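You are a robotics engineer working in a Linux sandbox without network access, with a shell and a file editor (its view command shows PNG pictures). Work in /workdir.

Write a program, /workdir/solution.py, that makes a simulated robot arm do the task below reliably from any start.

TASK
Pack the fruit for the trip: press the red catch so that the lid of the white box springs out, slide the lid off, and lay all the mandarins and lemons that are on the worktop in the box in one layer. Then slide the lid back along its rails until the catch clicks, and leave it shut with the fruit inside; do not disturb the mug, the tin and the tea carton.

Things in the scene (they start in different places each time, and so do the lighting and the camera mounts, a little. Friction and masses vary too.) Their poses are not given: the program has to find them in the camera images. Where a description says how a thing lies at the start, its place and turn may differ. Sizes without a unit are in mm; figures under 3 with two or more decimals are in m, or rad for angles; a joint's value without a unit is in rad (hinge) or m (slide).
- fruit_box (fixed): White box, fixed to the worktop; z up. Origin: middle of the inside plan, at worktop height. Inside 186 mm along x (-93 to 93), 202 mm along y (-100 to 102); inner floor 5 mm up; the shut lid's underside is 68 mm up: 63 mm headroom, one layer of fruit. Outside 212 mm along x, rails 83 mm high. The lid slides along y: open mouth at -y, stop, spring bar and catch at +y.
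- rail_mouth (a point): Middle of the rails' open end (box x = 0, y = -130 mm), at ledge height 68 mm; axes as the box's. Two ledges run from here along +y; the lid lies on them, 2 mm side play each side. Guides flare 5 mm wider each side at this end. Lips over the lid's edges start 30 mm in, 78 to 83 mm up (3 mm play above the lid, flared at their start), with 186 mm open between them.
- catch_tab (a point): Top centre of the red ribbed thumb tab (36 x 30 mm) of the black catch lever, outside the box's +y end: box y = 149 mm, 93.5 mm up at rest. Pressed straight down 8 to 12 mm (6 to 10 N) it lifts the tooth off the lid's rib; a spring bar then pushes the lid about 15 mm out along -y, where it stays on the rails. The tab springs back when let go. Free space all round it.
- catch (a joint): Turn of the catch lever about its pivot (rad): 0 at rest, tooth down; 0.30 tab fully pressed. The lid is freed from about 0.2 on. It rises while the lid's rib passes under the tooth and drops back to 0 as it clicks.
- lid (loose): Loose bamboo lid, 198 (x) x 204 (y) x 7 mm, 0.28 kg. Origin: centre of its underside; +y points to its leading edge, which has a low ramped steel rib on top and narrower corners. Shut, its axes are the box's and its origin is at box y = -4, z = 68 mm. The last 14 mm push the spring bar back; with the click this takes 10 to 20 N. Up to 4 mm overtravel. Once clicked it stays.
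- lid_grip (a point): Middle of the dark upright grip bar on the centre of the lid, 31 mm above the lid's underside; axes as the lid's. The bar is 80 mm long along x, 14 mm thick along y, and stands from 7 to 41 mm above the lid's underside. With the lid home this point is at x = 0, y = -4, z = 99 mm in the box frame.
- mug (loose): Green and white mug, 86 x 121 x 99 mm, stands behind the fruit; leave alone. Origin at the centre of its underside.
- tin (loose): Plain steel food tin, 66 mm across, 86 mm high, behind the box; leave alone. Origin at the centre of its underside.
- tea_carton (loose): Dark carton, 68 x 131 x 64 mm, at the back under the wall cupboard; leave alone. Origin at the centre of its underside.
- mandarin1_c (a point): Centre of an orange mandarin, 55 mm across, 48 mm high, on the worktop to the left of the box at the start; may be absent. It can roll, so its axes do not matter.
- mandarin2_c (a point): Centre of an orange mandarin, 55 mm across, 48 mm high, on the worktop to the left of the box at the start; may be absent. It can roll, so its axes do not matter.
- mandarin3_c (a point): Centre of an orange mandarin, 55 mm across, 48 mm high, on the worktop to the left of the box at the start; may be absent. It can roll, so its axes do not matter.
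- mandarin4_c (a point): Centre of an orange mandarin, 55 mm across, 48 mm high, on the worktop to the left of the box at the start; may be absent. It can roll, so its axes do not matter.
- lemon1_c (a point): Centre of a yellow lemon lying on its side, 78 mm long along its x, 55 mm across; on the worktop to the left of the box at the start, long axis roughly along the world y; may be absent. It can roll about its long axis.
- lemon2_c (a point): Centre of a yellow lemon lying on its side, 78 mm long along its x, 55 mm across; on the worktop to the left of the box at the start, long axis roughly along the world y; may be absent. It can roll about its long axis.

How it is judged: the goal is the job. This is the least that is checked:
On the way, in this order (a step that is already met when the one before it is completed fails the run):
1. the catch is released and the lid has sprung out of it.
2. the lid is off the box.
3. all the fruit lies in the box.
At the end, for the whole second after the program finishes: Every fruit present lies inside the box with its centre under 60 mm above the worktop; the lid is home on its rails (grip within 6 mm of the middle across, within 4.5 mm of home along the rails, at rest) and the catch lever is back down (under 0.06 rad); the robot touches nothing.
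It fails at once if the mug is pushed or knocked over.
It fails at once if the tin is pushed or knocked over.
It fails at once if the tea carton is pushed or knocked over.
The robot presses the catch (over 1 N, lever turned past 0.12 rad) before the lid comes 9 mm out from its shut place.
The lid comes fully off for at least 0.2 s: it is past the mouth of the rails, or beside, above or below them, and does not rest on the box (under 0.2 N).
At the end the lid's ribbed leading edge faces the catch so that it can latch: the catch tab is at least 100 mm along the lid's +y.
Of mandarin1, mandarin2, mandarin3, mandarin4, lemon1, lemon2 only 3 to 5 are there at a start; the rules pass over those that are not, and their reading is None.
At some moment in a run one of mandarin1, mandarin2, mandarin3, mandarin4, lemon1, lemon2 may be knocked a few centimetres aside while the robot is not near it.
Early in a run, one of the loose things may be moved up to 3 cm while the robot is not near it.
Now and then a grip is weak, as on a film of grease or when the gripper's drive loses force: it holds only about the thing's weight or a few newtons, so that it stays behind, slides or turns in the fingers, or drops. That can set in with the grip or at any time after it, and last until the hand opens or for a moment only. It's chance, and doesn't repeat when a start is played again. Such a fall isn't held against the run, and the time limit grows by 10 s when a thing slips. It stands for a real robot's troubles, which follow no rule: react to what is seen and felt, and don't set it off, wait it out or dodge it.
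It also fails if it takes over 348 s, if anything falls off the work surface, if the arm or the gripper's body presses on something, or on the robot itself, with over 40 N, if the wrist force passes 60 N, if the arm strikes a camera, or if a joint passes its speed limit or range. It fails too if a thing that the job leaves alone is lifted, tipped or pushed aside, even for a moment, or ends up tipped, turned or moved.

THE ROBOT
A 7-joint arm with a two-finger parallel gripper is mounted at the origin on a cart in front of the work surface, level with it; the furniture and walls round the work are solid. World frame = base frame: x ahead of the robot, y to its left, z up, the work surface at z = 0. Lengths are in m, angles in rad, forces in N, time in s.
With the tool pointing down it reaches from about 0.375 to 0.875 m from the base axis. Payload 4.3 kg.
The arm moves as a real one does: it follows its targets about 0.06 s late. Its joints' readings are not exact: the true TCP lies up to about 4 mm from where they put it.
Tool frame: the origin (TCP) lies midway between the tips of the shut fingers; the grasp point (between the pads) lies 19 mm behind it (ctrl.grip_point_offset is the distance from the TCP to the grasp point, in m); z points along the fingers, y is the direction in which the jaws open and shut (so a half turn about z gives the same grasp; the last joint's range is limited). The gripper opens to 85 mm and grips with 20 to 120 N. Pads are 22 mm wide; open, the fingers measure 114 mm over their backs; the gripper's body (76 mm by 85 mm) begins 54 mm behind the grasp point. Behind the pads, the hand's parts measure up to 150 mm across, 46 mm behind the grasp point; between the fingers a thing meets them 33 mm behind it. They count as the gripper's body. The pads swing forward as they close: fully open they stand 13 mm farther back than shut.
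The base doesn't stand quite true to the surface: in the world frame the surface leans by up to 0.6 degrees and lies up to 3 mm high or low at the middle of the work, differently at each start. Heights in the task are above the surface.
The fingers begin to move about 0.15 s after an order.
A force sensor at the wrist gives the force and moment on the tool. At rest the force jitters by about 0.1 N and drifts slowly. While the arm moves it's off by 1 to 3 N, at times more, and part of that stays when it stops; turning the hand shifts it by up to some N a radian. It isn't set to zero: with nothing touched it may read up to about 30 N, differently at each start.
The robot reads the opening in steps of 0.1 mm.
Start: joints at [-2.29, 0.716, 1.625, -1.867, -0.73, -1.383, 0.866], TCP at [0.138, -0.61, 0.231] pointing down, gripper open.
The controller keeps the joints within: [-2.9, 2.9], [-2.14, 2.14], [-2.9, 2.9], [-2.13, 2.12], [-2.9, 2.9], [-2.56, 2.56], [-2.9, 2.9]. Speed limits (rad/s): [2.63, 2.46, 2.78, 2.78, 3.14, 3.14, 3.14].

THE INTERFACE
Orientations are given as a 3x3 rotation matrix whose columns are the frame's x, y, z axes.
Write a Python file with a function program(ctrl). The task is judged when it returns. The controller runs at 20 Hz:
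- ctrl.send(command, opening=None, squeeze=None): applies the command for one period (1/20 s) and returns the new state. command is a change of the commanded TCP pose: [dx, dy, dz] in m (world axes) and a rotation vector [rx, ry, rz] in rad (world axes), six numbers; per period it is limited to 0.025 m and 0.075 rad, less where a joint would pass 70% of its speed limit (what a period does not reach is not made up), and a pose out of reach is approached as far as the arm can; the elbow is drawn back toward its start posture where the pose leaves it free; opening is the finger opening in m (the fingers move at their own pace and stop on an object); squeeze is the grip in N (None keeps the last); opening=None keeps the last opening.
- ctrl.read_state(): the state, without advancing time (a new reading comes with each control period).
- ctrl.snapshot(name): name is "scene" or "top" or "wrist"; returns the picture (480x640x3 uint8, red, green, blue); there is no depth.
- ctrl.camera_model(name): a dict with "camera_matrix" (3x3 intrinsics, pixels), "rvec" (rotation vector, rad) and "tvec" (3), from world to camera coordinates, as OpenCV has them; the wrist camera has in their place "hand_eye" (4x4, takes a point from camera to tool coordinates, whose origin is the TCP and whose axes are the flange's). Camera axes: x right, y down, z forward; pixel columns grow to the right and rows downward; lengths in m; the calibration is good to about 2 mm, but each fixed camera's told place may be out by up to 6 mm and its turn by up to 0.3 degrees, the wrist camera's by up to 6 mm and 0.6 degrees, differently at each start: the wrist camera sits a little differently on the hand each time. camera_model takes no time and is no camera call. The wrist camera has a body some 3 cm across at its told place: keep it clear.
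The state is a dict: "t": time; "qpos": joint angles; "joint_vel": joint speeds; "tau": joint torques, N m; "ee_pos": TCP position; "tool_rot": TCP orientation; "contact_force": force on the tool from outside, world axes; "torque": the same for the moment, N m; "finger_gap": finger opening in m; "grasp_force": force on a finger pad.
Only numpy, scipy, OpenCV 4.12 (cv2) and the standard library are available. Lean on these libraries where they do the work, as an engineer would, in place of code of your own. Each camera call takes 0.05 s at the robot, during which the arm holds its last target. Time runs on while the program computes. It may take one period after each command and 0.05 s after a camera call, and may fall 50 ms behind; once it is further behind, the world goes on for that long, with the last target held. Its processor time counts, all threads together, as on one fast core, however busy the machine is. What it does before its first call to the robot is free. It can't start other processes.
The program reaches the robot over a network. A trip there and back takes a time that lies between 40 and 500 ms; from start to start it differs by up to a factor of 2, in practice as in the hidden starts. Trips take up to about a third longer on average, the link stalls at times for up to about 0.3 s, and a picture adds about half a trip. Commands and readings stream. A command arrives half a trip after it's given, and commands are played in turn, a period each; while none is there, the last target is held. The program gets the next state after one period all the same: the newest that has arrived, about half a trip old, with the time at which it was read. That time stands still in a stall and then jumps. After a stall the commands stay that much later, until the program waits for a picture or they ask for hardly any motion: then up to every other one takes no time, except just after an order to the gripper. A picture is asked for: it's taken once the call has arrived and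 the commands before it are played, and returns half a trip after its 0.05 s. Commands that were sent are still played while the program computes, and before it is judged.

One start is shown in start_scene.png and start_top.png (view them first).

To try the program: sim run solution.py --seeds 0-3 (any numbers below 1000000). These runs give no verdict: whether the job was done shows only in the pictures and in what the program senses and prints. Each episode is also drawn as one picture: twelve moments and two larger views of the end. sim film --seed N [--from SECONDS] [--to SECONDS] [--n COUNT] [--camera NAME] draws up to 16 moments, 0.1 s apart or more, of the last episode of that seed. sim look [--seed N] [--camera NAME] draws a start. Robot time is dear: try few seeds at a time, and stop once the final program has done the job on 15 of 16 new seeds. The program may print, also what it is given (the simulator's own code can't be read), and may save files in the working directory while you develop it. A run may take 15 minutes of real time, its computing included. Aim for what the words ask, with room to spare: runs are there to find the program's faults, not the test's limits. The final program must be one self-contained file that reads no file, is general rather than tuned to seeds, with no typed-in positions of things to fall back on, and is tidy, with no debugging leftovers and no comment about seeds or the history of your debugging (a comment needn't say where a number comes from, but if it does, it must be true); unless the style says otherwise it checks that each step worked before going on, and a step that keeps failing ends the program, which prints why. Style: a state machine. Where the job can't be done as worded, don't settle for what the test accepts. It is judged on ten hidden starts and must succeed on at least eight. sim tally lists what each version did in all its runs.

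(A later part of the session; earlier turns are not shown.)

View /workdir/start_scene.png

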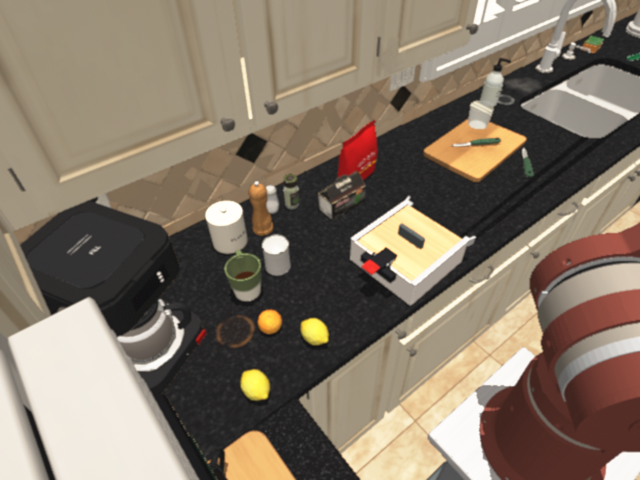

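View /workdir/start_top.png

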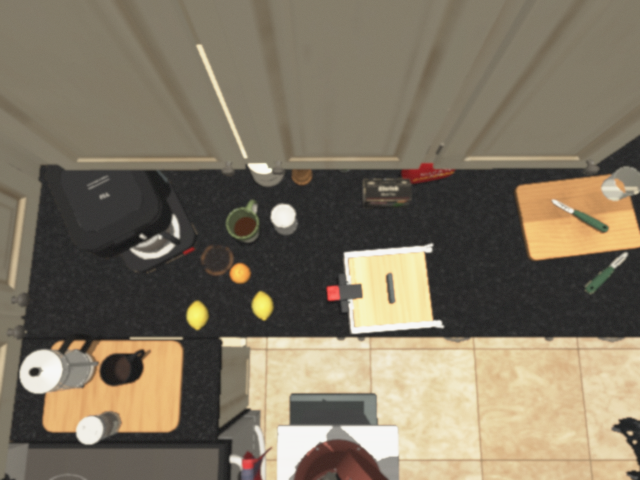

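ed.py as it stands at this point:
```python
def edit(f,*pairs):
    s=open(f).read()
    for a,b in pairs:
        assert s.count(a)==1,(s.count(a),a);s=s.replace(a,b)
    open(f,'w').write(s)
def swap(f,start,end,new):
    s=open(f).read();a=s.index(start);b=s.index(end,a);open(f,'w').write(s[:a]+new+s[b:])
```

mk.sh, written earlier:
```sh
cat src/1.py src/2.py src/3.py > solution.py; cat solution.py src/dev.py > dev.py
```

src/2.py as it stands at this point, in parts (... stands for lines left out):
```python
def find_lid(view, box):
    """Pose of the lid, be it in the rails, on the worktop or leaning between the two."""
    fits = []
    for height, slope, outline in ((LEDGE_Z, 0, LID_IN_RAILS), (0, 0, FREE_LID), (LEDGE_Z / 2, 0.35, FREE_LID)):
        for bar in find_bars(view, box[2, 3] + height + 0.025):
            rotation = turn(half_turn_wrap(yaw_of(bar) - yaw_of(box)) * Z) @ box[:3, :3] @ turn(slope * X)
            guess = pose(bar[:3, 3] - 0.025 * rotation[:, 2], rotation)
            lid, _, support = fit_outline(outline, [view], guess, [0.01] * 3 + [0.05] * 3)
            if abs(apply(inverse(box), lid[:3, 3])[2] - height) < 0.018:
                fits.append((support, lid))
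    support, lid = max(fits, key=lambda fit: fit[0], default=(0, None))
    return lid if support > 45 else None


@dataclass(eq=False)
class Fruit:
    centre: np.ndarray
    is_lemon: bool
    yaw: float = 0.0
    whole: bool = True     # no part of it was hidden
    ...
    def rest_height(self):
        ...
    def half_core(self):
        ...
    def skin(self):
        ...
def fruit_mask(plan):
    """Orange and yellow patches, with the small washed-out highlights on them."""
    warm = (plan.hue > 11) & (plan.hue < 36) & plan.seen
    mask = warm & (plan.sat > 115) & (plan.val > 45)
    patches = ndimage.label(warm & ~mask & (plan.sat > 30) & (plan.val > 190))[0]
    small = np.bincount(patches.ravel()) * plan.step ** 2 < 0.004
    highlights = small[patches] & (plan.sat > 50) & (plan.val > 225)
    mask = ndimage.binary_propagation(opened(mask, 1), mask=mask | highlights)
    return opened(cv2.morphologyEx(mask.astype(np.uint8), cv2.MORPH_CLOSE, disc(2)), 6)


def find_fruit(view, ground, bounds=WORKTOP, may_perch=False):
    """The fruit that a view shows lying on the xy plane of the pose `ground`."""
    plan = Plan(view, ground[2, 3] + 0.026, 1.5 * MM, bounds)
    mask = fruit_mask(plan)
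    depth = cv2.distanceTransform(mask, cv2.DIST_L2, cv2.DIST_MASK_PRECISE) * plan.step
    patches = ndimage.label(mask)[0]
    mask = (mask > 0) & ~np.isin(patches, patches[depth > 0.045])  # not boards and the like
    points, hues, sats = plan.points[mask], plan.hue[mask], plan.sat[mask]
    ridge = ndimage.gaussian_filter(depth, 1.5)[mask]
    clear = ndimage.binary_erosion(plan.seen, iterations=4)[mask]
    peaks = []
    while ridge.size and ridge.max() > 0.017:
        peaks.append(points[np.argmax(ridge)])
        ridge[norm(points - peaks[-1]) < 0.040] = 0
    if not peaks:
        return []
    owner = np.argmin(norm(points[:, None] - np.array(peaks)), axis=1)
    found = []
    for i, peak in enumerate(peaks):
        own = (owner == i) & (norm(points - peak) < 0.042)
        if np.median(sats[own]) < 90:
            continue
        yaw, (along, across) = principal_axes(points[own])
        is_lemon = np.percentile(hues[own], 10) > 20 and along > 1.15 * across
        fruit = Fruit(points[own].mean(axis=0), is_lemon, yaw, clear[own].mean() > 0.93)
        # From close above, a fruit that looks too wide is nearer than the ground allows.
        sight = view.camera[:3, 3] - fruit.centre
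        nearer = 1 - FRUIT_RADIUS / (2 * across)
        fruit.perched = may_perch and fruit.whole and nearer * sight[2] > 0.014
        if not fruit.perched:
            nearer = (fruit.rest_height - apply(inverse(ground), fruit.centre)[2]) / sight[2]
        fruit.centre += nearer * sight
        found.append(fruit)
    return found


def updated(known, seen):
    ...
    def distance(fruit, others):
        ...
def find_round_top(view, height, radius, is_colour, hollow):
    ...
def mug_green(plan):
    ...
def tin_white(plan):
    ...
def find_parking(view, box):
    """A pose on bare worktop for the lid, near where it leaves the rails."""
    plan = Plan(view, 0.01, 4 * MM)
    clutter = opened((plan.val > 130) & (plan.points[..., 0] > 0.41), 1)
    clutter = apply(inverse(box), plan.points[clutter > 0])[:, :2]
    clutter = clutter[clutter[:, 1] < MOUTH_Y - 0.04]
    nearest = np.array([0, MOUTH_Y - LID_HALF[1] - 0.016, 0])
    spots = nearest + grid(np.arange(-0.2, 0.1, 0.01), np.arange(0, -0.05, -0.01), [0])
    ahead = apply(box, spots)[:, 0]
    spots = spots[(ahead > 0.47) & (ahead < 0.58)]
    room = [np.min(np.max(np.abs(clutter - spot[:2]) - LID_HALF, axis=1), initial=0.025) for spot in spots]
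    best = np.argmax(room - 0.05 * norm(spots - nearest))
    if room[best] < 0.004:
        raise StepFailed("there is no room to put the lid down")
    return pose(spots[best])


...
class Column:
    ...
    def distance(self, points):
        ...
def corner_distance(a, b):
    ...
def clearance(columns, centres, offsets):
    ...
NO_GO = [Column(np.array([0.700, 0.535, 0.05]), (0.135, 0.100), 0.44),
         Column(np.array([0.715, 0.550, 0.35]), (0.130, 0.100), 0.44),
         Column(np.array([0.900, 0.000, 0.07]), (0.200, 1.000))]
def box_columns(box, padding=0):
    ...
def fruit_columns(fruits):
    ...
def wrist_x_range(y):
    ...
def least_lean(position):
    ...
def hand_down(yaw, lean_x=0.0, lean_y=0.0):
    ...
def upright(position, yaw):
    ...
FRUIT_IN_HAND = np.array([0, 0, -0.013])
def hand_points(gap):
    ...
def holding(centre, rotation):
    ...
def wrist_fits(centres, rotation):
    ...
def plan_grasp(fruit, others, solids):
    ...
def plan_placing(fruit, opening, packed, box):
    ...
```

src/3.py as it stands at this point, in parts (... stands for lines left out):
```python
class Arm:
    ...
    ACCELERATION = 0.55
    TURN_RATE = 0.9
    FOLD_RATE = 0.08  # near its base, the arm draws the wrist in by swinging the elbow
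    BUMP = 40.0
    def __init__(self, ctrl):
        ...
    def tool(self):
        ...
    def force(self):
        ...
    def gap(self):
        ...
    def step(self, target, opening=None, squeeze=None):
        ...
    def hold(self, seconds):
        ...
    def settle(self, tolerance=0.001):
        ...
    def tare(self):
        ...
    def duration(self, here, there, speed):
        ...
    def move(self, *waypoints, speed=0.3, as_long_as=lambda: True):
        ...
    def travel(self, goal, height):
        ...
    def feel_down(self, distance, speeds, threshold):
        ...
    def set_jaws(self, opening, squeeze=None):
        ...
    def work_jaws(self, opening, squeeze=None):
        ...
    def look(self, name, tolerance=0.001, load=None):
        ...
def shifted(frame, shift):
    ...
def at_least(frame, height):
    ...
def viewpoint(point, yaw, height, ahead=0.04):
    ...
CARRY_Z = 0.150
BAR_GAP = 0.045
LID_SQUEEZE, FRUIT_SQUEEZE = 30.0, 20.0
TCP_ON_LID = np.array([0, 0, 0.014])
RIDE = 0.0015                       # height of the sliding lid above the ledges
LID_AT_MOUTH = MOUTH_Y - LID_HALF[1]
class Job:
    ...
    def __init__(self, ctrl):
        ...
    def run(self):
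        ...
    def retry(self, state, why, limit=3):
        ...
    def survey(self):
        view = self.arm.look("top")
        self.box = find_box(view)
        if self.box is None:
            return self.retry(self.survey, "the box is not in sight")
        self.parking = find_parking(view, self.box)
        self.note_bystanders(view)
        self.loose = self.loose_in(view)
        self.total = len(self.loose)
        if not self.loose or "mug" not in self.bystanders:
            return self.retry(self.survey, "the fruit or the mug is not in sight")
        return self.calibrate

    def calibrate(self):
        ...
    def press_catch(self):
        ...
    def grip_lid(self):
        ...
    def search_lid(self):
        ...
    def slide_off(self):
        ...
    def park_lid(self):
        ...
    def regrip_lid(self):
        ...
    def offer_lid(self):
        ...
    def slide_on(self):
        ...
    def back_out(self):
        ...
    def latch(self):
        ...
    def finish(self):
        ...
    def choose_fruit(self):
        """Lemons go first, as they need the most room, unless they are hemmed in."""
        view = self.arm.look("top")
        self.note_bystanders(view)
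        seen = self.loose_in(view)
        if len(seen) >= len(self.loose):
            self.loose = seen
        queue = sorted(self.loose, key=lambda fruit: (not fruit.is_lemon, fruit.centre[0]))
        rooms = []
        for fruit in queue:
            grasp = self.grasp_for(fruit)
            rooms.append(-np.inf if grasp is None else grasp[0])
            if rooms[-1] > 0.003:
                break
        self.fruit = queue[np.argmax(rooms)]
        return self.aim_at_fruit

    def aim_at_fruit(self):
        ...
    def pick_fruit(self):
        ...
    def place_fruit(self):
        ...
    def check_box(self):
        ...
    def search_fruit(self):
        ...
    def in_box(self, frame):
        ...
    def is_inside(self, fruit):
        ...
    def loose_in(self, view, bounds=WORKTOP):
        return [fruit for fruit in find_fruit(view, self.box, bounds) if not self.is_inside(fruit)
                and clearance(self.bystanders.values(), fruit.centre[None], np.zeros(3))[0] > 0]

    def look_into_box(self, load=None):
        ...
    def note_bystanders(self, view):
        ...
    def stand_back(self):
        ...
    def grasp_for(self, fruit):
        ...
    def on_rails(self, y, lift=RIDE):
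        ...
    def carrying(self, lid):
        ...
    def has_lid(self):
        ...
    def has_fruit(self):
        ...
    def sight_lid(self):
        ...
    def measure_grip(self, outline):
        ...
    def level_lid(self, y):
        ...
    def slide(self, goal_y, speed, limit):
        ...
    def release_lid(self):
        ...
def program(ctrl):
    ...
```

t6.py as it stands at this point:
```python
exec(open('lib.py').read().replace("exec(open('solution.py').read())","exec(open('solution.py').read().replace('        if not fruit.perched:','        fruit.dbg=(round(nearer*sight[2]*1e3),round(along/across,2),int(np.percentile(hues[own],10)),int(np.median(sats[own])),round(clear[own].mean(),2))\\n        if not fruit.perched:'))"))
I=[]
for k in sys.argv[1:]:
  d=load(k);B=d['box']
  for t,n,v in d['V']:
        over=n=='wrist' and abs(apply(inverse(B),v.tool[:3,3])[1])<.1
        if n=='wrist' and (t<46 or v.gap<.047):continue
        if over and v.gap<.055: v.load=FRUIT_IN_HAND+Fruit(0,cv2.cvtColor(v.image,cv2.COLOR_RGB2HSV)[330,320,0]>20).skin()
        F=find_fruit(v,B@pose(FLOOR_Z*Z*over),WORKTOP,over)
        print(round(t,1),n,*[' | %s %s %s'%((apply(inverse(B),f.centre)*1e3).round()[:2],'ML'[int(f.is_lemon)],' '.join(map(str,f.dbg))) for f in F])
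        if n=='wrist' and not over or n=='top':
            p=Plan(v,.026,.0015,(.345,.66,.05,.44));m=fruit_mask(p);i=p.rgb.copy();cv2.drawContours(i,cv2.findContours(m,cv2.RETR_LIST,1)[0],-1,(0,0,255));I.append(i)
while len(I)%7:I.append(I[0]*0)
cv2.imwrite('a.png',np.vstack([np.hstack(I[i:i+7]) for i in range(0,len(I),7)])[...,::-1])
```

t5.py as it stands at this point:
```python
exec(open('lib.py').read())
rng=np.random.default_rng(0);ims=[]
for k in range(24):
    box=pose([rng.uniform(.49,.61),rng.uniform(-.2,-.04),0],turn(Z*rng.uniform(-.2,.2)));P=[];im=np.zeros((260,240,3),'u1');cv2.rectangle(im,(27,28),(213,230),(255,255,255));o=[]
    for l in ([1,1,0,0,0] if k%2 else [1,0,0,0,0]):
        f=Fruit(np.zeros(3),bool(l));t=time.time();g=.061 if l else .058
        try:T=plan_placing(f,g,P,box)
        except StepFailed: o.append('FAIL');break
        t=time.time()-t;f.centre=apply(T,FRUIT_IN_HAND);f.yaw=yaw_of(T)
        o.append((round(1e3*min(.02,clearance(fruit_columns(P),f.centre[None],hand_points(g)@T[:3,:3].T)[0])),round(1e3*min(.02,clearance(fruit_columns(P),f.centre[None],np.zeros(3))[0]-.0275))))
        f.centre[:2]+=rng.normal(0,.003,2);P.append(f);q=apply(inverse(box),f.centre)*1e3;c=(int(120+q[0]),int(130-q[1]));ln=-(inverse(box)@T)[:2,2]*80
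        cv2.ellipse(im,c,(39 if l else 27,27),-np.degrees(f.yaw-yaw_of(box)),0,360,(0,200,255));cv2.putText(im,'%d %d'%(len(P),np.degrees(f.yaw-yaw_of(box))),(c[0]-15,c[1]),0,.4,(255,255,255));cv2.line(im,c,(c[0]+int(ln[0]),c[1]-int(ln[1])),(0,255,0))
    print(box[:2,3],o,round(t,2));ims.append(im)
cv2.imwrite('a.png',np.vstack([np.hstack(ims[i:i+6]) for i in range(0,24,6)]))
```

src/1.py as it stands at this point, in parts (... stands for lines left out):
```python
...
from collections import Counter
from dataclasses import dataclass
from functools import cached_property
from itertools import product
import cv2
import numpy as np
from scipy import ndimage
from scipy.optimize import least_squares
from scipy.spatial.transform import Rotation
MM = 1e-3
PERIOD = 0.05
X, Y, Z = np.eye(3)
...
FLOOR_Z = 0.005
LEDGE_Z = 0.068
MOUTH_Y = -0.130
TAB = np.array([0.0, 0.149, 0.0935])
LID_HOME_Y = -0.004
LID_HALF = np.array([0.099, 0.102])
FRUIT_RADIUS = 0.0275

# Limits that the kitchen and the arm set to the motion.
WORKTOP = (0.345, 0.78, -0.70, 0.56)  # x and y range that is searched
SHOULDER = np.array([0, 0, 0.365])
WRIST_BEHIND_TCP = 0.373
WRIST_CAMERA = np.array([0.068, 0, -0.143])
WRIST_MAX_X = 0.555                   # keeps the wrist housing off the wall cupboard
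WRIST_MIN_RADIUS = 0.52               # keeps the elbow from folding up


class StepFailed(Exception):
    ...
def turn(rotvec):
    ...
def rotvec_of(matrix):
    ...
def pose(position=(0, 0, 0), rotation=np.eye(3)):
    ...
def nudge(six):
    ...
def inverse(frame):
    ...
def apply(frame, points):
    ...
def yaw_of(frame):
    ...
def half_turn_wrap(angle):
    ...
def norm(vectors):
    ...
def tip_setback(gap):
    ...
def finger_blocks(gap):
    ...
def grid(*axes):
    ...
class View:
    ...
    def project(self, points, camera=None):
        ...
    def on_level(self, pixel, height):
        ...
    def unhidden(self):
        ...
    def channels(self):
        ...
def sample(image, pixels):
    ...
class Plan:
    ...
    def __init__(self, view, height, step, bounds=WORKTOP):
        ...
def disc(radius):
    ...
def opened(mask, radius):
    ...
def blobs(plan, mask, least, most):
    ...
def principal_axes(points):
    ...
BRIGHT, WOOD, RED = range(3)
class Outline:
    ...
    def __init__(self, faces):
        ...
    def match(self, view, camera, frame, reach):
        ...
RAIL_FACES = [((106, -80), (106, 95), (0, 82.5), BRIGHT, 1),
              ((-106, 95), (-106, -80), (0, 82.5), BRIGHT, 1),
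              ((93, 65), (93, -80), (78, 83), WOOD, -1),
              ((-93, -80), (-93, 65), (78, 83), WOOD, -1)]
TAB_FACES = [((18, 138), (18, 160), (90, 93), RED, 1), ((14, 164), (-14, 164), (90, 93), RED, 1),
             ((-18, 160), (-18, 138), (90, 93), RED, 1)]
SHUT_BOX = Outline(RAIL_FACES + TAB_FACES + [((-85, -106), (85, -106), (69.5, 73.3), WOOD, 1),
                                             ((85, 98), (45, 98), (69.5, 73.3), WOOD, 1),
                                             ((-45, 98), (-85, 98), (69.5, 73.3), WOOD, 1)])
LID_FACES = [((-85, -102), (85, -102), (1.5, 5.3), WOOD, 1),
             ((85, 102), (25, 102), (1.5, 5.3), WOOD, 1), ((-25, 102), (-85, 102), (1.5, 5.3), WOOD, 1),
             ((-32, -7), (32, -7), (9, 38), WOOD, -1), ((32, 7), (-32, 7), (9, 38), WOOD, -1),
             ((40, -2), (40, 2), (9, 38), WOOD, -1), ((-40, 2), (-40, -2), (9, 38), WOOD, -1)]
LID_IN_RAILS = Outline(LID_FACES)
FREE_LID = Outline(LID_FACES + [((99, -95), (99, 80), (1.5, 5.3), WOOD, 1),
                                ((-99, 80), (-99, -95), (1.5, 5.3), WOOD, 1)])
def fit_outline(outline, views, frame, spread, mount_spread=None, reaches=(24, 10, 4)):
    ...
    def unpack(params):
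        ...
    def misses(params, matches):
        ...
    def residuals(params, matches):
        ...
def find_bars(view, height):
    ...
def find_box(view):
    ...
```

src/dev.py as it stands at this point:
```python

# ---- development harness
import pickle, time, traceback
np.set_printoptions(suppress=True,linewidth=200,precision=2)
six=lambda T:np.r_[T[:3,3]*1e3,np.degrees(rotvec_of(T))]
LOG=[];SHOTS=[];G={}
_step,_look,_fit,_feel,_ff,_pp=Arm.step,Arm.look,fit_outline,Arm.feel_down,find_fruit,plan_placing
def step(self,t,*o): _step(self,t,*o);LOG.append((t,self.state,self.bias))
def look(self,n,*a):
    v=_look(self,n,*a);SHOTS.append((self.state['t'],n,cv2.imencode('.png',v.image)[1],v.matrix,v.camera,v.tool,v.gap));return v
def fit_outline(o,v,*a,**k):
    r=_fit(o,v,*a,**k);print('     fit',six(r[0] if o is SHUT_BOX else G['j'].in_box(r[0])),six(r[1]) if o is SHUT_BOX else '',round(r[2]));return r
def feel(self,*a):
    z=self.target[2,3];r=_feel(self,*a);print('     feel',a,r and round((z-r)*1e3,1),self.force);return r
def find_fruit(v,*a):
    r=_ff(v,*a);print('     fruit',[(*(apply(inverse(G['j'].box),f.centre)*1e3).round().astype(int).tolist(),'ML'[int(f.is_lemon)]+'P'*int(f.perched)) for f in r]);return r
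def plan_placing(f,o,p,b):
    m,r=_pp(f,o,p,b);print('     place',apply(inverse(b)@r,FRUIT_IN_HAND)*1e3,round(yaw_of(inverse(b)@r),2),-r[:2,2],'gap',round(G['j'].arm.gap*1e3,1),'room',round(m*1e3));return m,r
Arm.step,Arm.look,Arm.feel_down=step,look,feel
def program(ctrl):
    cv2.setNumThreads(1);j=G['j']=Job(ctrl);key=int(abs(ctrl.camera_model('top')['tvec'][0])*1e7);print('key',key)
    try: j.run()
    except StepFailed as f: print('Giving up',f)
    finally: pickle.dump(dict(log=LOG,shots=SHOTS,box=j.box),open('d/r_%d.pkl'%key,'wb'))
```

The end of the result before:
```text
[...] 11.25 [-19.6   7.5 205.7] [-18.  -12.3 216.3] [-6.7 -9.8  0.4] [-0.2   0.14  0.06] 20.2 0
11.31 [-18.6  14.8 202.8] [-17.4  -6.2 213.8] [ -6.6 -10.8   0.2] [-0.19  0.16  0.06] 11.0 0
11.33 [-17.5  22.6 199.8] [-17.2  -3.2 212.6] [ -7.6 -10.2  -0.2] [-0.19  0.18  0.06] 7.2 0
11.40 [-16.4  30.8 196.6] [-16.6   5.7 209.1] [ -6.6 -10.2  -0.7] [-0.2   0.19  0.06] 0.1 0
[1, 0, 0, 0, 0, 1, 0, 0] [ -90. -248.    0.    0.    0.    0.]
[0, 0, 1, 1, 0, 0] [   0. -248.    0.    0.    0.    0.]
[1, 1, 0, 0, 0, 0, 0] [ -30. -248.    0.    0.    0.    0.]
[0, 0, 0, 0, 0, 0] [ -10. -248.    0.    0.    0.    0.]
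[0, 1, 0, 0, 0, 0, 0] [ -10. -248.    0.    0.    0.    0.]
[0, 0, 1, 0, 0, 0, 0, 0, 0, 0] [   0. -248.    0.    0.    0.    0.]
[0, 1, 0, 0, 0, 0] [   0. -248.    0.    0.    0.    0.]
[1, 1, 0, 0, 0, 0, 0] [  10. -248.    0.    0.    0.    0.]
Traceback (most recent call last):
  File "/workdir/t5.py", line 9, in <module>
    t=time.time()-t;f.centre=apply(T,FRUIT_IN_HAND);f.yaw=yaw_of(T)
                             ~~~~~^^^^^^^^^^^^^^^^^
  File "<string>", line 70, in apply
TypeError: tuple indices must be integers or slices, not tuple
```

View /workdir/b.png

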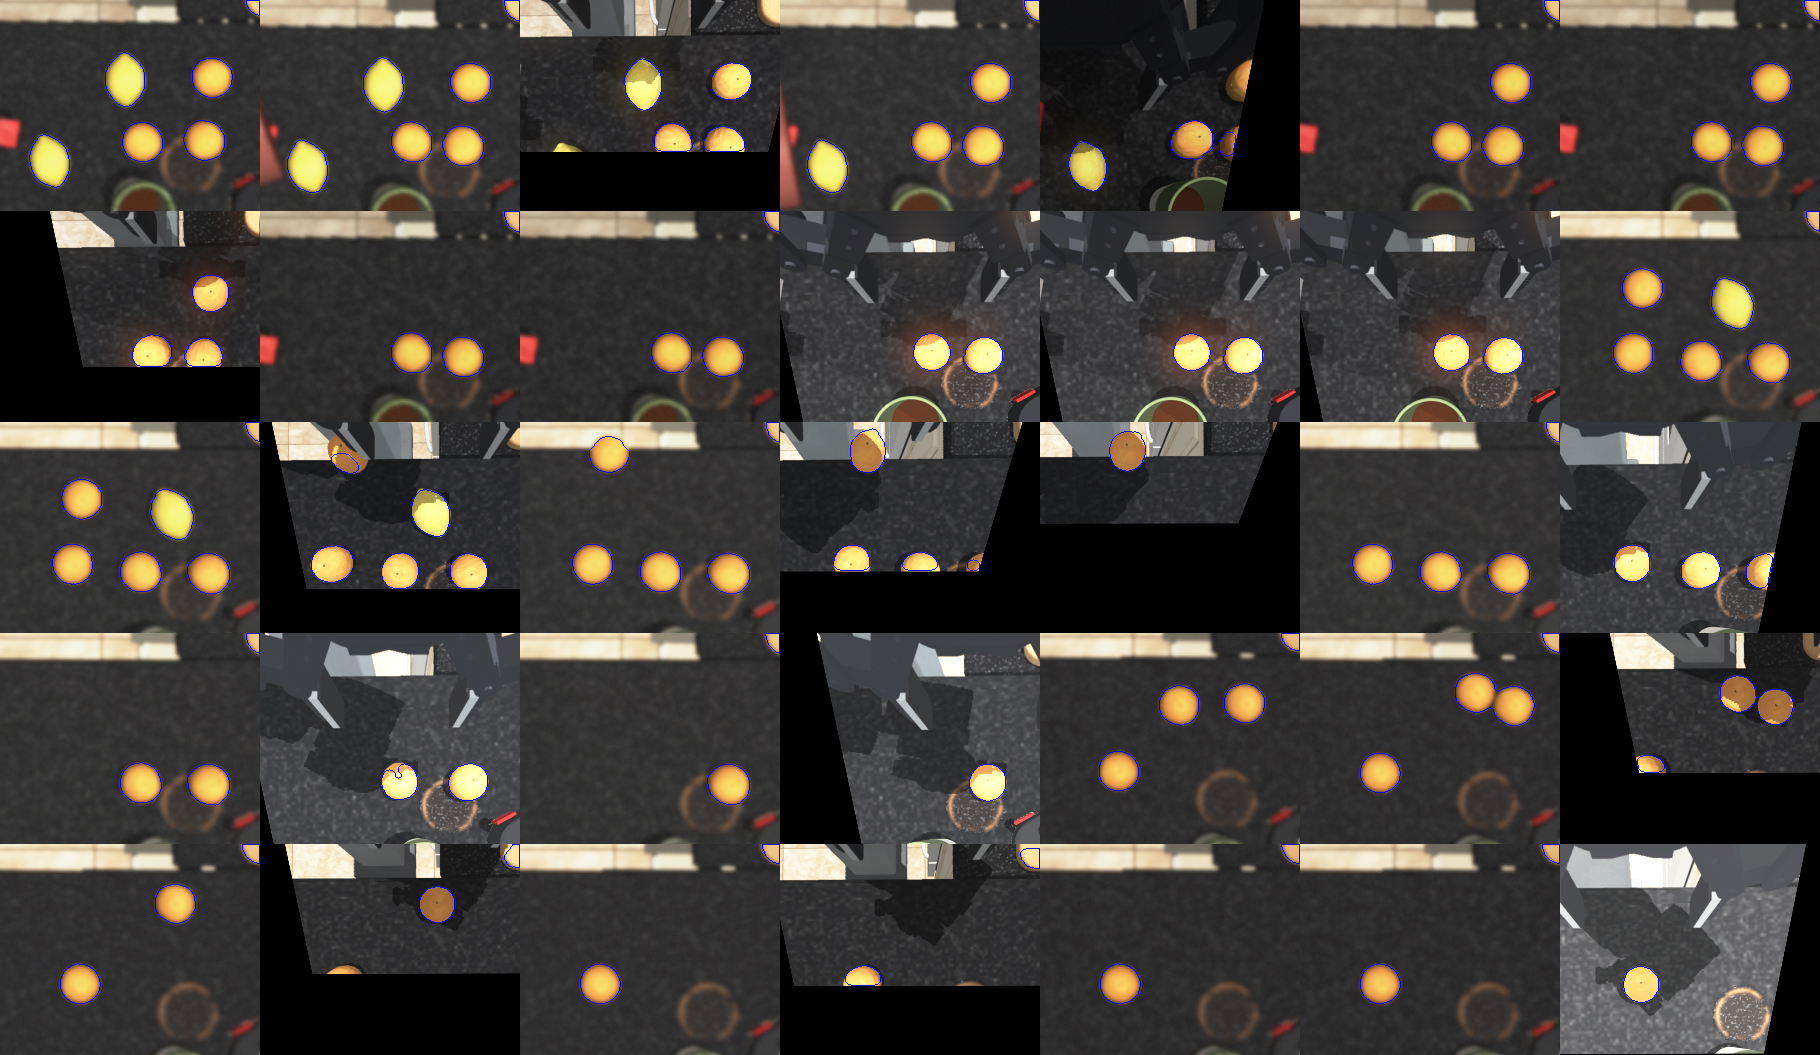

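```bash
cd /workdir; python3 - <<'E'
from ed import *
swap('src/2.py','    """Orange and yellow patches','    return opened(cv2.morph','''    """Orange and yellow patches; pale ones count if they are small, as over-exposed fruit is."""
    warm = (plan.hue > 11) & (plan.hue < 36) & plan.seen
    mask = warm & (plan.sat > 115) & (plan.val > 45)
    pale = ndimage.label(warm & ~mask & (plan.sat > 20) & (plan.val > 185))[0]
    small = np.bincount(pale.ravel()) * plan.step ** 2 < 0.007
    mask |= small[pale] & (plan.sat > 40)
''')
edit('src/2.py',("""        if np.median(sats[own]) < 90:
            continue
        yaw, (along, across) = principal_axes(points[own])
""","""        yaw, (along, across) = principal_axes(points[own])
        filling = own.sum() * plan.step ** 2 / (4 * np.pi * along * across)  # 1 for an ellipse
        whole = clear[own].mean() > 0.93 and 2 * across > 0.023 and filling > 0.97
"""),("yaw, clear[own].mean() > 0.93)","yaw, whole)"),("points, hues, sats = plan.points[mask], plan.hue[mask], plan.sat[mask]","points, hues = plan.points[mask], plan.hue[mask]"),("# no part of it was hidden","# all of its outline was seen"))
edit('src/3.py',("""        return [fruit for fruit in find_fruit(view, self.box, bounds) if not self.is_inside(fruit)
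""","""        return [fruit for fruit in find_fruit(view, self.box, bounds)
                if fruit.whole and not self.is_inside(fruit)
"""),("""        self.loose = self.loose_in(view)
        self.total = len(self.loose)""","""        self.loose = [fruit for fruit in self.loose_in(view) if fruit.centre[1] > self.box[1, 3]]
        self.total = len(self.loose)"""),("if len(seen) >= len(self.loose):","if len(seen) == len(self.loose):"))
E
sh mk.sh; sed -i 's/int(np.median(sats\[own\]))/round(filling,3),\\"W\\" if whole else \\"part\\"/' t6.py; sed -i 's/try:T=plan_placing(f,g,P,box)/try:T=plan_placing(f,g,P,box)[1]/' t5.py; python3 t6.py 824265 608792 535414 | sed -E 's/\| \[[^|]*part 0\.[678][0-9]? ?//g'; python3 -c "
exec(open('lib.py').read())
for g in sorted(glob.glob('d/p_*')):
    d=pickle.load(open(g,'rb'));m=d['top_m'];v=View(d['top'],m['camera_matrix'],inverse(pose(m['tvec'],turn(m['rvec']))));print([int(f.is_lemon) for f in find_fruit(v,pose()) if f.whole])
"; python3 t5.py
```

```text
0.2 top  | [-106.  315.] L 102 1.33 24 0.997 W 1.0  | [ 32. 222.] L 93 1.34 24 0.998 W 1.0  | [-35. 447.] M 101 1.07 14 0.999 W 1.0  | [-130.  443.] M 104 1.04 14 0.999 W 1.0  | [-18. 355.] M 107 1.04 14 0.999 W 1.0    
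48.9 top   | [-98. 313.] L 109 1.32 24 0.997 W 1.0  | [ 41. 221.] L 99 1.34 24 0.997 W 1.0  | [-20. 369.] M 110 1.07 14 0.999 W 1.0  | [-27. 446.] M 118 1.06 14 0.999 W 1.0  | [-122.  442.] M 113 1.04 14 0.999 W 1.0   
51.7 wrist  | [-98. 314.] L 5 1.32 24 0.996 W 1.0  | [-125.  443.] M -1 1.15 15 0.999 W 1.0   
67.5 wrist  | [ 52. -58.] L -15 1.37 24 0.996 W 1.0
67.8 top   | [ 41. 220.] L 94 1.34 24 0.997 W 1.0  | [-20. 369.] M 116 1.06 14 0.999 W 1.0  | [-27. 446.] M 120 1.06 14 0.999 W 1.0  | [-122.  442.] M 111 1.04 14 0.999 W 1.0   
70.7 wrist  | [ 41. 221.] L 2 1.33 24 0.997 W 1.0  | [-23. 370.] M 11 1.16 14 0.983 W 1.0
78.2 wrist  | [ 53. -58.] L -15 1.37 24 0.996 W 0.99
87.8 wrist  | [ 52. -58.] L -17 1.38 24 0.996 W 1.0  | [-53. -56.] L -16 1.29 23 0.978 W 0.94
92.3 top      | [-27. 446.] M 117 1.06 14 0.999 W 1.0  | [-20. 369.] M 107 1.07 14 0.999 W 1.0  | [-122.  442.] M 113 1.04 14 0.999 W 1.0    | [-55. -54.] L -21 1.33 25 0.998 W 1.0  | [ 51. -57.] L -31 1.4 24 0.997 W 1.0  
92.7 top     | [-20. 369.] M 118 1.06 14 0.999 W 1.0  | [-27. 446.] M 117 1.06 14 0.999 W 1.0  | [-122.  442.] M 110 1.04 14 0.999 W 1.0     | [-55. -54.] L -16 1.33 25 0.998 W 1.0  | [ 51. -56.] L -32 1.4 24 0.998 W 1.0  
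104.9 wrist  | [-123.  442.] M 2 1.01 14 0.999 W 1.0   
113.4 wrist  | [ 53. -58.] L -16 1.37 24 0.995 W 0.99  | [-53. -57.] L -22 1.35 23 0.994 W 0.95
123.5 wrist  | [ 53. -58.] L -17 1.38 24 0.995 W 1.0  | [60. 46.] M -11 1.02 13 0.998 W 1.0  | [-52. -56.] L -12 1.26 23 0.979 W 0.93
127.9 top      | [-20. 369.] M 112 1.07 14 0.999 W 1.0  | [-27. 446.] M 117 1.06 14 0.999 W 1.0   | [-55. -54.] L -19 1.33 25 0.998 W 1.0  | [ 51. -56.] L -32 1.4 24 0.997 W 1.0   | [60. 46.] M -26 1.05 14 0.999 W 1.0  
128.4 top      | [-27. 446.] M 115 1.06 14 0.999 W 1.0  | [-21. 369.] M 108 1.07 14 0.999 W 1.0    | [-55. -54.] L -21 1.33 25 0.998 W 1.0  | [ 51. -56.] L -34 1.4 24 0.997 W 1.0  | [60. 46.] M -26 1.05 14 0.999 W 1.0  
138.7 wrist  | [-29. 447.] M -2 1.08 15 0.998 W 1.0  | [-22. 369.] M -1 1.03 15 0.999 W 1.0
140.4 wrist  | [-29. 447.] M -3 1.09 16 0.998 W 1.0  | [-22. 369.] M -1 1.02 15 0.999 W 1.0
142.3 wrist  | [-29. 446.] M -2 1.08 15 0.999 W 1.0  | [-21. 369.] M 1 1.01 15 0.999 W 1.0
150.3 wrist  | [ 54. -57.] L -17 1.37 24 0.997 W 0.99  | [61. 47.] M -12 1.02 13 0.999 W 1.0  | [-52. -55.] L -21 1.34 23 0.994 W 0.95
0.1 top   | [-189.  435.] L 119 1.32 24 0.997 W 1.0  | [-95. 406.] M 120 1.05 14 0.999 W 1.0  | [-113.  506.] M 117 1.09 14 0.998 W 1.0  | [-87. 304.] M 127 1.02 14 0.999 W 1.0  | [-185.  299.] M 118 1.03 14 0.999 W 1.0  
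47.8 top    | [-118. -571.] M -1719 1.57 18 0.955 part 0.58   | [-189.  434.] L 122 1.32 24 0.998 W 1.0  | [-113.  506.] M 128 1.08 14 0.999 W 1.0  | [-95. 405.] M 125 1.05 14 0.999 W 1.0  | [-88. 303.] M 126 1.03 14 0.999 W 1.0  | [-186.  298.] M 122 1.03 14 0.999 W 1.0  
51.3 wrist  | [-190.  433.] L 6 1.31 25 0.998 W 1.0  | [-88. 302.] M 2 1.18 15 0.999 W 1.0  | [-96. 404.] M 0 1.05 16 0.999 part 0.93  | [-115.  506.] M -2 1.07 15 0.998 part 0.92
67.5 wrist  | [-51. -60.] L -5 1.34 24 0.998 W 0.98
67.7 top   | [-113.  506.] M 121 1.09 14 0.999 W 1.0  | [-95. 405.] M 128 1.05 14 0.999 W 1.0  | [-87. 303.] M 129 1.02 14 0.999 W 1.0  | [-253.  296.] M -17 1.1 14 0.996 W 1.0  
70.6 wrist  | [-251.   69.] M -302 2.84 20 0.927 part 0.57  | [-263.  293.] M -4 1.44 14 0.984 W 0.98  | [-225.   83.] M -66 1.42 20 0.941 part 0.92  
72.1 wrist  | [-263.  295.] M 4 1.29 14 0.984 W 0.98   
80.5 wrist  | [-51. -60.] L -7 1.33 24 0.997 W 1.0
89.5 wrist  | [-50. -60.] L -4 1.33 24 0.998 W 0.98  | [ 65. -53.] M 0 1.01 14 0.999 W 1.0
89.7 top   | [-95. 405.] M 127 1.05 14 0.999 W 1.0  | [-113.  506.] M 123 1.09 14 0.998 W 1.0  | [-87. 303.] M 126 1.03 14 0.999 W 1.0  
92.8 wrist  | [-97. 405.] M 4 1.09 17 0.997 W 1.0  | [-89. 302.] M 1 1.02 15 0.998 W 1.0
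99.9 wrist  | [-51. -60.] L -7 1.33 24 0.997 W 1.0  | [ 65. -53.] M -6 1.04 14 0.999 W 1.0
109.7 wrist  | [-51. -60.] L -4 1.33 24 0.998 W 0.98  | [ 65. -53.] M -1 1.02 14 0.999 W 1.0  | [-62.  43.] M -8 1.07 14 0.999 W 0.97
109.9 top   | [-113.  506.] M 123 1.09 14 0.998 W 1.0  | [-95. 405.] M 127 1.05 14 0.999 W 1.0  
113.8 wrist  | [-115.  504.] M 4 1.1 17 0.999 W 1.0  | [-97. 403.] M 3 1.01 16 0.999 W 1.0
121.9 wrist  | [-50. -59.] L -8 1.33 24 0.998 W 1.0  | [ 65. -52.] M -2 1.03 14 0.999 W 1.0  | [-61.  43.] M -10 1.04 14 0.999 W 0.97
131.5 wrist  | [-50. -59.] L -4 1.32 24 0.998 W 0.98  | [ 65. -52.] M -2 1.02 14 0.999 W 1.0  | [-61.  43.] M -8 1.07 14 0.998 W 0.97  | [60. 45.] M -9 1.03 14 0.999 W 1.0
131.7 top   | [-113.  506.] M 125 1.08 14 0.998 W 1.0   
136.2 wrist  | [-115.  504.] M 3 1.01 15 0.999 W 1.0
145.0 wrist  | [-50. -59.] L -7 1.33 24 0.998 W 1.0  | [ 66. -52.] M -2 1.04 14 0.999 W 0.99  | [61. 45.] M -9 1.04 14 0.999 W 1.0  | [-61.  43.] M -8 1.04 14 0.999 W 0.98
154.4 wrist  | [-50. -59.] L -4 1.33 24 0.998 W 0.98  | [ 65. -52.] M -2 1.04 14 0.999 W 1.0  | [-61.  43.] M -9 1.08 14 0.999 W 0.98  | [60. 46.] M -8 1.03 14 0.998 W 1.0  | [ 17. -21.] M -12 1.04 14 0.997 W 1.0
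0.2 top  | [  4. 336.] M 123 1.02 14 0.999 W 1.0  | [-91. 529.] M 106 1.05 14 0.999 W 1.0  | [-92. 431.] M 109 1.04 14 0.999 W 1.0    
46.5 top   | [  7. 338.] M 125 1.02 14 0.999 W 1.0  | [-87. 543.] M 119 1.04 14 0.998 W 1.0  | [-109.  486.] M 106 1.06 14 0.998 W 1.0  | [  62. -172.] M 37 1.36 18 0.967 part 1.0   
54.5 wrist  | [-109.  488.] M 1 1.05 14 0.998 W 1.0  | [-87. 544.] M 1 1.03 14 0.998 W 1.0  
74.9 wrist  | [-45. -58.] M -9 1.07 14 0.999 W 1.0
75.1 top   | [  7. 338.] M 122 1.02 14 0.999 W 1.0  | [-109.  486.] M 112 1.04 14 0.999 W 1.0   
80.6 wrist   | [-109.  487.] M 3 1.01 14 0.999 W 1.0
93.9 wrist  | [-45. -58.] M -11 1.05 14 0.999 W 1.0
104.7 wrist  | [-45. -58.] M -9 1.07 14 0.999 W 1.0  | [ 52. -47.] M -10 1.04 14 0.999 W 1.0
105.0 top   | [  7. 338.] M 124 1.02 14 0.999 W 1.0   
110.3 wrist
116.6 top   | [  7. 338.] M 122 1.02 14 0.999 W 1.0  | [-43. -58.] M -36 1.06 15 0.999 W 1.0  | [ 54. -48.] M -34 1.07 14 0.998 W 1.0   
116.8 top   | [  7. 338.] M 124 1.02 14 0.999 W 1.0  | [-43. -58.] M -36 1.06 15 0.999 W 1.0  | [ 54. -48.] M -32 1.07 14 0.998 W 1.0   
125.0 wrist  | [  6. 339.] M 2 1.01 20 0.999 W 1.0
134.6 wrist  | [-45. -58.] M -12 1.05 14 0.999 W 1.0  | [ 50. -47.] M -30 1.13 14 0.993 part 0.9
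150.8 wrist  | [-45. -58.] M -10 1.07 14 0.999 W 1.0  | [-21.   9.] M -10 1.02 14 0.999 W 1.0  | [ 52. -47.] M -10 1.03 14 0.999 W 1.0
[1, 0, 0, 1, 0]
[1, 1, 0, 0]
[1, 1, 0, 0]
[0, 0, 0]
[1, 0, 0, 0, 0]
[1, 0, 0, 0, 0]
[1, 0, 0]
[1, 1, 0, 0, 0]
[ 0.57 -0.16] [(20, 20), (20, 20), (9, 20), (4, 20), (1, -2)] 0.76
[ 0.49 -0.08] [(20, 20), (20, 20), (3, 20), (14, 20), (3, 1)] 0.66
[ 0.61 -0.04] [(20, 20), (20, 20), (5, 20), (17, 20), (7, -3)] 0.6
[ 0.53 -0.11] [(20, 20), (20, 20), (14, 20), (9, 20), (2, 2)] 0.73
[ 0.6  -0.19] [(20, 20), (20, 20), (7, 20), (6, 20), (-1, 4)] 0.58
[ 0.57 -0.17] [(20, 20), (20, 20), (9, 20), (16, 20), (-1, 4)] 0.63
[ 0.58 -0.12] [(20, 20), (20, 20), (9, 20), (5, 20), (5, 5)] 0.58
[ 0.59 -0.04] [(20, 20), (20, 20), (6, 20), (5, 20), (-3, -1)] 0.48
[ 0.54 -0.05] [(20, 20), (20, 20), (7, 20), (5, 20), (5, 7)] 0.72
[ 0.5  -0.14] [(20, 20), (20, 20), (13, 20), (6, 20), (-1, 0)] 0.81
[ 0.56 -0.15] [(20, 20), (20, 20), (5, 20), (8, 20), (4, 5)] 0.79
[ 0.5  -0.07] [(20, 20), (20, 20), (11, 20), (8, 20), (-1, -3)] 0.47
[ 0.5  -0.14] [(20, 20), (20, 20), (6, 20), (7, 20), (3, 6)] 0.69
[ 0.53 -0.17] [(20, 20), (20, 20), (14, 20), (8, 20), (1, 0)] 0.79
[ 0.51 -0.14] [(20, 20), (20, 20), (4, 20), (14, 20), (3, 6)] 0.82
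[ 0.61 -0.11] [(20, 20), (10, 20), (7, 20), (9, 20), (-2, 0)] 0.57
[ 0.58 -0.19] [(20, 20), (20, 20), (4, 20), (3, 20), (4, 5)] 0.97
[ 0.55 -0.17] [(20, 20), (20, 20), (12, 20), (4, 20), (-2, -1)] 0.85
[ 0.61 -0.17] [(20, 20), (20, 20), (10, 20), (20, 16), (5, 3)] 0.54
[ 0.61 -0.08] [(20, 20), (11, 20), (9, 20), (12, 18), (-3, -3)] 0.4
[ 0.54 -0.11] [(20, 20), (20, 20), (4, 20), (8, 20), (8, 6)] 0.74
[ 0.61 -0.04] [(20, 20), (13, 20), (4, 20), (12, 20), (2, 0)] 0.58
[ 0.5  -0.12] [(20, 20), (20, 20), (7, 20), (5, 20), (5, 6)] 0.72
[ 0.56 -0.07] [(20, 20), (20, 20), (4, 20), (17, 20), (3, 5)] 0.6
```

```bash
cd /workdir; python3 - <<'E'
from ed import *
edit('src/1.py',("SHOULDER =","FRONT_EDGE_X = 0.385\nSHOULDER ="))
edit('src/2.py',("small[pale] & (plan.sat > 40)","small[pale] & (plan.sat > 40) & (plan.points[..., 0] > FRONT_EDGE_X)"),("(plan.points[..., 0] > 0.41)","(plan.points[..., 0] > FRONT_EDGE_X + 0.025)"),("(ahead > 0.47)","(ahead > FRONT_EDGE_X + 0.085)"))
E
sh mk.sh; time sim run dev.py --seeds 4,6,10 > o.txt; grep -v '^ *fruit' o.txt
```

```text
seed 4: stopped at 48.48 s: the program stopped with an error, or used up its computing time (48.48 s, 0.21 s of it while the program computed)
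  peaks (forces smoothed over 0.04 s; joint_speed as a share of its limit): {'wrist_N': 13.27, 'joint_speed': 0.42}
  printed:
    Traceback (most recent call last):
      File "/workdir/dev.py", line 1175, in program
        try: j.run()
             ~~~~~^^
      File "/workdir/dev.py", line 784, in run
        state = state()
      File "/workdir/dev.py", line 1019, in check_box
        self.packed = self.look_into_box()
                      ~~~~~~~~~~~~~~~~~~^^
      File "/workdir/dev.py", line 1053, in look_into_box
    TypeError: find_fruit() got an unexpected keyword argument 'may_perch'
    key 824265
       0.0 s  survey
       0.2 s  calibrate
         fit [519.15 -90.3   -0.6   -0.11   0.    -9.2 ] [ 1.35  1.14  1.52  0.16 -0.19 -0.13] 144
      11.0 s  press_catch
         feel (0.024, (0.007, 0.007), 1.8) 8.4 [-2.48  0.31  3.22]
         feel (0.0095, (0.01, 0.002), 14) None [-2.78 -0.89  3.78]
      19.5 s  grip_lid
         fit [ -0.7  -24.11  67.58  -0.07   0.13   0.17]  85
         fit [  0.47 -24.14  67.1   -0.12  -0.77   0.21]  93
         fit [  0.5  -24.14  67.14  -0.08  -0.76   0.2 ]  93
      26.4 s  slide_off
      35.2 s  park_lid
         fit [  -0.73 -245.73   64.91    0.22   -0.9     0.53]  79
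         fit [  10.2  -248.29   31.47    0.07   -0.02    0.07]  79
         feel (0.012, (0.0018, 0.0018), 1.8) 3.3 [0.18 0.69 2.83]
      45.1 s  check_box
seed 6: stopped at 51.59 s: the program stopped with an error, or used up its computing time (51.59 s, 0.23 s of it while the program computed)
  peaks (forces smoothed over 0.04 s; joint_speed as a share of its limit): {'wrist_N': 15.7, 'joint_speed': 0.35}
  printed:
    Traceback (most recent call last):
      File "/workdir/dev.py", line 1175, in program
        try: j.run()
             ~~~~~^^
      File "/workdir/dev.py", line 784, in run
        state = state()
      File "/workdir/dev.py", line 1019, in check_box
        self.packed = self.look_into_box()
                      ~~~~~~~~~~~~~~~~~~^^
      File "/workdir/dev.py", line 1053, in look_into_box
    TypeError: find_fruit() got an unexpected keyword argument 'may_perch'
    key 221919
       0.0 s  survey
       0.2 s  calibrate
         fit [ 570.82 -185.      4.2     0.05    0.25   -2.8 ] [-0.23 -0.88  3.95  0.08 -0.26 -0.12] 166
      12.1 s  press_catch
         feel (0.024, (0.007, 0.007), 1.8) 14.0 [-1.05  1.25  2.93]
         feel (0.0095, (0.01, 0.002), 14) None [-1.68  2.14  3.57]
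      22.3 s  grip_lid
         fit [ -0.88 -22.44  67.23   0.18  -0.01   0.24]  90
         fit [  0.4  -22.49  66.71   0.1   -0.92   0.32]  97
         fit [  0.42 -22.48  66.76   0.14  -0.91   0.3 ]  99
      29.4 s  slide_off
      38.4 s  park_lid
         fit [  -1.47 -245.74   68.78    0.22    0.08    0.31]  69
         fit [ -89.68 -247.41   31.5     0.05    0.06    0.15]  81
         feel (0.012, (0.0018, 0.0018), 1.8) 3.7 [-3.91  1.62 15.96]
      48.4 s  check_box
seed 10: stopped at 47.95 s: the program stopped with an error, or used up its computing time (47.95 s, 0.14 s of it while the program computed)
  peaks (forces smoothed over 0.04 s; joint_speed as a share of its limit): {'wrist_N': 12.51, 'joint_speed': 0.4}
  printed:
    Traceback (most recent call last):
      File "/workdir/dev.py", line 1175, in program
        try: j.run()
             ~~~~~^^
      File "/workdir/dev.py", line 784, in run
        state = state()
      File "/workdir/dev.py", line 1019, in check_box
        self.packed = self.look_into_box()
                      ~~~~~~~~~~~~~~~~~~^^
      File "/workdir/dev.py", line 1053, in look_into_box
    TypeError: find_fruit() got an unexpected keyword argument 'may_perch'
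    key 422792
       0.0 s  survey
       0.1 s  calibrate
         fit [ 537.21 -114.1    -1.9     0.13    0.25   -7.77] [ 3.46 -3.14  1.38  0.06  0.16 -0.01] 162
      11.9 s  press_catch
         feel (0.024, (0.007, 0.007), 1.8) 9.0 [-2.94  0.9   3.52]
         feel (0.0095, (0.01, 0.002), 14) None [-0.51  4.77  4.14]
      20.1 s  grip_lid
         fit [ -0.89 -21.57  67.28  -0.19  -0.11   0.12]  90
         fit [ -6.19 -21.58  67.33  -0.19  -0.07   0.16]  114
         fit [ -2.81 -19.39  56.08   3.84   1.67   0.94]  87
      26.6 s  slide_off
      35.6 s  park_lid
         fit [  -1.75 -245.14   68.61    0.01    0.01    0.27]  80
         fit [   0.08 -248.09   31.57    0.03   -0.03    0.04]  80
         feel (0.012, (0.0018, 0.0018), 1.8) 4.3 [-2.06  2.03 11.  ]
      44.9 s  check_box
seed 4 drawn, picture: /workdir/pics/film_16_4.png
seed 6 drawn, picture: /workdir/pics/film_16_6.png
seed 10 drawn, picture: /workdir/pics/film_16_10.png
3 run

real	2m34.092s
user	0m0.044s
sys	0m0.029s
```

```bash
cd /workdir; sed -i 's/def find_fruit(v,\*a):/def find_fruit(v,*a,**k):/; s/_ff(v,\*a)/_ff(v,*a,**k)/' src/dev.py; cat > t7.py <<'E'
exec(open('lib.py').read())
for k in sys.argv[1:]:
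  d=load(k);W=[v for t,n,v in d['V'] if n=='wrist'];b=find_box(d['V'][0][2])
  B,mo,n=fit_outline(SHUT_BOX,W[:3],b,[.01,.01,.003,.007,.007,.03],[.003]*3+[.006]*3,(24,12,6,3));print(k,six(B),six(mo),n)
  for v in W[:3]:
    v.camera=v.camera@mo;b,_,n=fit_outline(SHUT_BOX,[v],B,[.01]*3+[.0005]*2+[.01]);print('   ',six(inverse(B)@b),n)
  v=W[4];l,_,n=fit_outline(FREE_LID,[v],d['box']@pose([0,-.245,.069]),[.01]*6);print('   bar in hand',apply(inverse(v.tool)@l,TCP_ON_LID)*1e3)
trace(load(824265),25,37,8)
E
python3 t7.py 824265 221919 422792 608792 535414
```

```text
824265 [519.15 -90.3   -0.6   -0.11   0.    -9.2 ] [ 1.35  1.14  1.52  0.16 -0.19 -0.13] 143.66666666666666
    [ 0.01  0.25  0.18  0.   -0.    0.01] 149.0
    [ 0.06 -0.32 -0.28 -0.01  0.    0.01] 136.0
    [-0.07  0.2   0.1  -0.   -0.    0.08] 145.0
   bar in hand [-0.39  1.76  4.99]
221919 [ 570.82 -185.      4.2     0.05    0.25   -2.8 ] [-0.23 -0.88  3.95  0.08 -0.26 -0.12] 166.0
    [-0.07  0.2   0.16  0.   -0.    0.03] 162.0
    [ 0.15 -0.09  0.01 -0.    0.    0.  ] 175.0
    [-0.09 -0.12 -0.16 -0.    0.   -0.02] 158.0
   bar in hand [-0.76  1.76  0.6 ]
422792 [ 537.21 -114.1    -1.9     0.13    0.25   -7.77] [ 3.46 -3.14  1.38  0.06  0.16 -0.01] 162.33333333333334
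    [-0.05  0.13  0.23  0.   -0.   -0.02] 157.0
    [ 0.09 -0.11 -0.15 -0.   -0.   -0.  ] 172.0
    [-0.06 -0.03 -0.1   0.    0.    0.04] 154.0
   bar in hand [-1.02  1.03  0.9 ]
608792 [ 585.77 -155.54    2.88    0.37   -0.3   -10.97] [-2.08 -1.86  1.46  0.27  0.16  0.06] 169.66666666666666
    [ 0.04  0.05  0.28  0.   -0.    0.07] 165.0
    [-0.04 -0.07 -0.06 -0.   -0.    0.01] 182.0
    [ 0.01  0.02 -0.15  0.    0.   -0.07] 162.0
   bar in hand [-0.52  1.04  0.7 ]
535414 [ 560.58 -168.23    0.19   -0.03   -0.87    1.99] [-1.32  2.47  0.7   0.41  0.13  0.01] 150.0
    [ 0.19 -0.16  0.12  0.   -0.    0.04] 159.0
    [-0.62 -0.14 -0.57 -0.   -0.    0.03] 146.0
    [ 0.18  0.29  0.14  0.   -0.   -0.1 ] 154.0
   bar in hand [-0.67  0.38 -0.69]
25.02 [ -0.7 -24.1  81.6] [ -0.5 -24.3  82. ] [ 0.1 -0.2 -0. ] [-0.04  0.1  -0.  ] 33.0 0
25.47 [ -0.7 -24.1  81.6] [ -0.5 -24.3  82.1] [-0.2 -0.2  1.1] [-0.22  0.16 -0.06] 13.4 30
25.88 [ -0.7 -24.1  83.6] [  0.  -24.3  82.7] [-0.3 -0.5 -1.9] [-0.26  0.2  -0.01] 13.4 29
26.27 [ -0.7 -24.1  83.6] [ -0.5 -24.3  84.2] [ 1.7 -0.1  1.8] [-0.22 -0.14 -0.01] 13.4 30
26.67 [ -0.7 -25.2  83.6] [ -0.9 -24.3  84.1] [1.4 0.1 2.1] [-0.19 -0.12 -0.  ] 13.4 30
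27.07 [ -0.7 -30.9  83.6] [ -1.2 -26.1  84.1] [0.1 1.5 3.2] [ 0.05  0.06 -0.01] 13.4 30
27.45 [ -0.7 -41.4  83.6] [ -0.5 -32.9  84.2] [ 0.3  0.  -0.9] [-0.16  0.12 -0.01] 13.4 29
27.84 [ -0.7 -53.3  83.6] [ -0.3 -43.7  84.1] [0.3 0.8 3.6] [-0.01  0.09  0.  ] 13.4 30
28.24 [ -0.7 -65.2  83.6] [ -0.6 -56.1  84. ] [0.2 1.2 3. ] [0.02 0.08 0.01] 13.4 30
28.66 [ -0.7 -77.2  83.6] [ -0.6 -68.5  84. ] [0.2 1.1 3.5] [-0.02  0.1   0.01] 13.4 30
29.04 [ -0.7 -89.2  83.6] [ -0.6 -79.9  83.9] [0.1 1.3 3.4] [-0.01  0.09  0.01] 13.4 30
29.48 [  -0.7 -101.2   83.6] [ -0.7 -92.9  83.9] [0.3 1.1 3.4] [0.   0.09 0.  ] 13.4 30
29.88 [  -0.7 -113.2   83.6] [  -0.9 -104.8   83.9] [0.7 0.4 3.7] [0.06 0.06 0.02] 13.4 30
30.27 [  -0.7 -125.1   83.6] [  -0.8 -117.2   83.9] [ 0.3  0.7 -0.4] [0.03 0.07 0.  ] 13.4 30
30.67 [  -0.7 -137.1   83.6] [  -0.9 -129.2   83.9] [ 0.4  0.5 -2.2] [ 0.    0.08 -0.01] 13.4 30
31.07 [  -0.7 -149.1   83.6] [  -1.  -141.7   83.9] [ 0.5  0.3 -2.6] [-0.01  0.1   0.02] 13.4 29
31.46 [  -0.7 -161.1   83.6] [  -0.6 -152.6   84. ] [-0.2 -0.  -2.1] [-0.01  0.09 -0.  ] 13.4 29
31.86 [  -0.7 -173.1   83.6] [  -0.6 -164.5   84. ] [ 0.4 -0.2 -2.3] [-0.01  0.09 -0.  ] 13.4 29
32.27 [  -0.7 -185.1   83.6] [  -0.6 -177.    84. ] [ 0.1 -0.2 -2.8] [0.01 0.1  0.  ] 13.4 29
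32.66 [  -0.7 -197.1   83.6] [  -0.6 -188.5   83.9] [ 0.2  0.1 -2.2] [0.02 0.09 0.01] 13.4 29
33.06 [  -0.7 -209.1   83.6] [  -0.6 -200.5   84. ] [ 0.3 -0.2 -2.5] [ 0.03  0.08 -0.  ] 13.4 29
33.46 [  -0.7 -221.1   83.6] [  -0.6 -212.5   84. ] [ 0.4  0.1 -2.3] [ 0.04  0.07 -0.  ] 13.4 29
33.84 [  -0.7 -232.5   83.6] [  -0.6 -224.    83.9] [ 0.7  0.4 -3. ] [-0.05  0.08 -0.  ] 13.4 32
34.26 [  -0.7 -240.3   83.6] [  -0.5 -231.1   83.9] [ 0.4  0.3 -2.9] [-0.03  0.08  0.  ] 13.4 32
34.66 [  -0.7 -243.9   83.6] [  -0.6 -239.9   83.9] [ 0.3 -0.6 -3. ] [-0.07  0.11 -0.  ] 13.4 32
35.07 [  -0.7 -244.    83.6] [  -0.5 -243.9   84. ] [ 0.3 -0.1 -3. ] [-0.06  0.1   0.  ] 13.4 32
35.47 [  -0.7 -244.    83.6] [   1.2 -244.9   84.8] [ 0.1 -0.3 -3.1] [-0.05  0.11 -0.01] 13.4 32
35.87 [  -0.7 -244.    83.6] [   0.  -244.4   84.2] [-0.1 -0.4 -2.9] [-0.05  0.11  0.  ] 13.4 32
36.74 [   0.3 -244.2   83.6] [  -0.5 -244.2   84. ] [ 0.3 -0.2 -3. ] [-0.06  0.1   0.  ] 13.4 32
```

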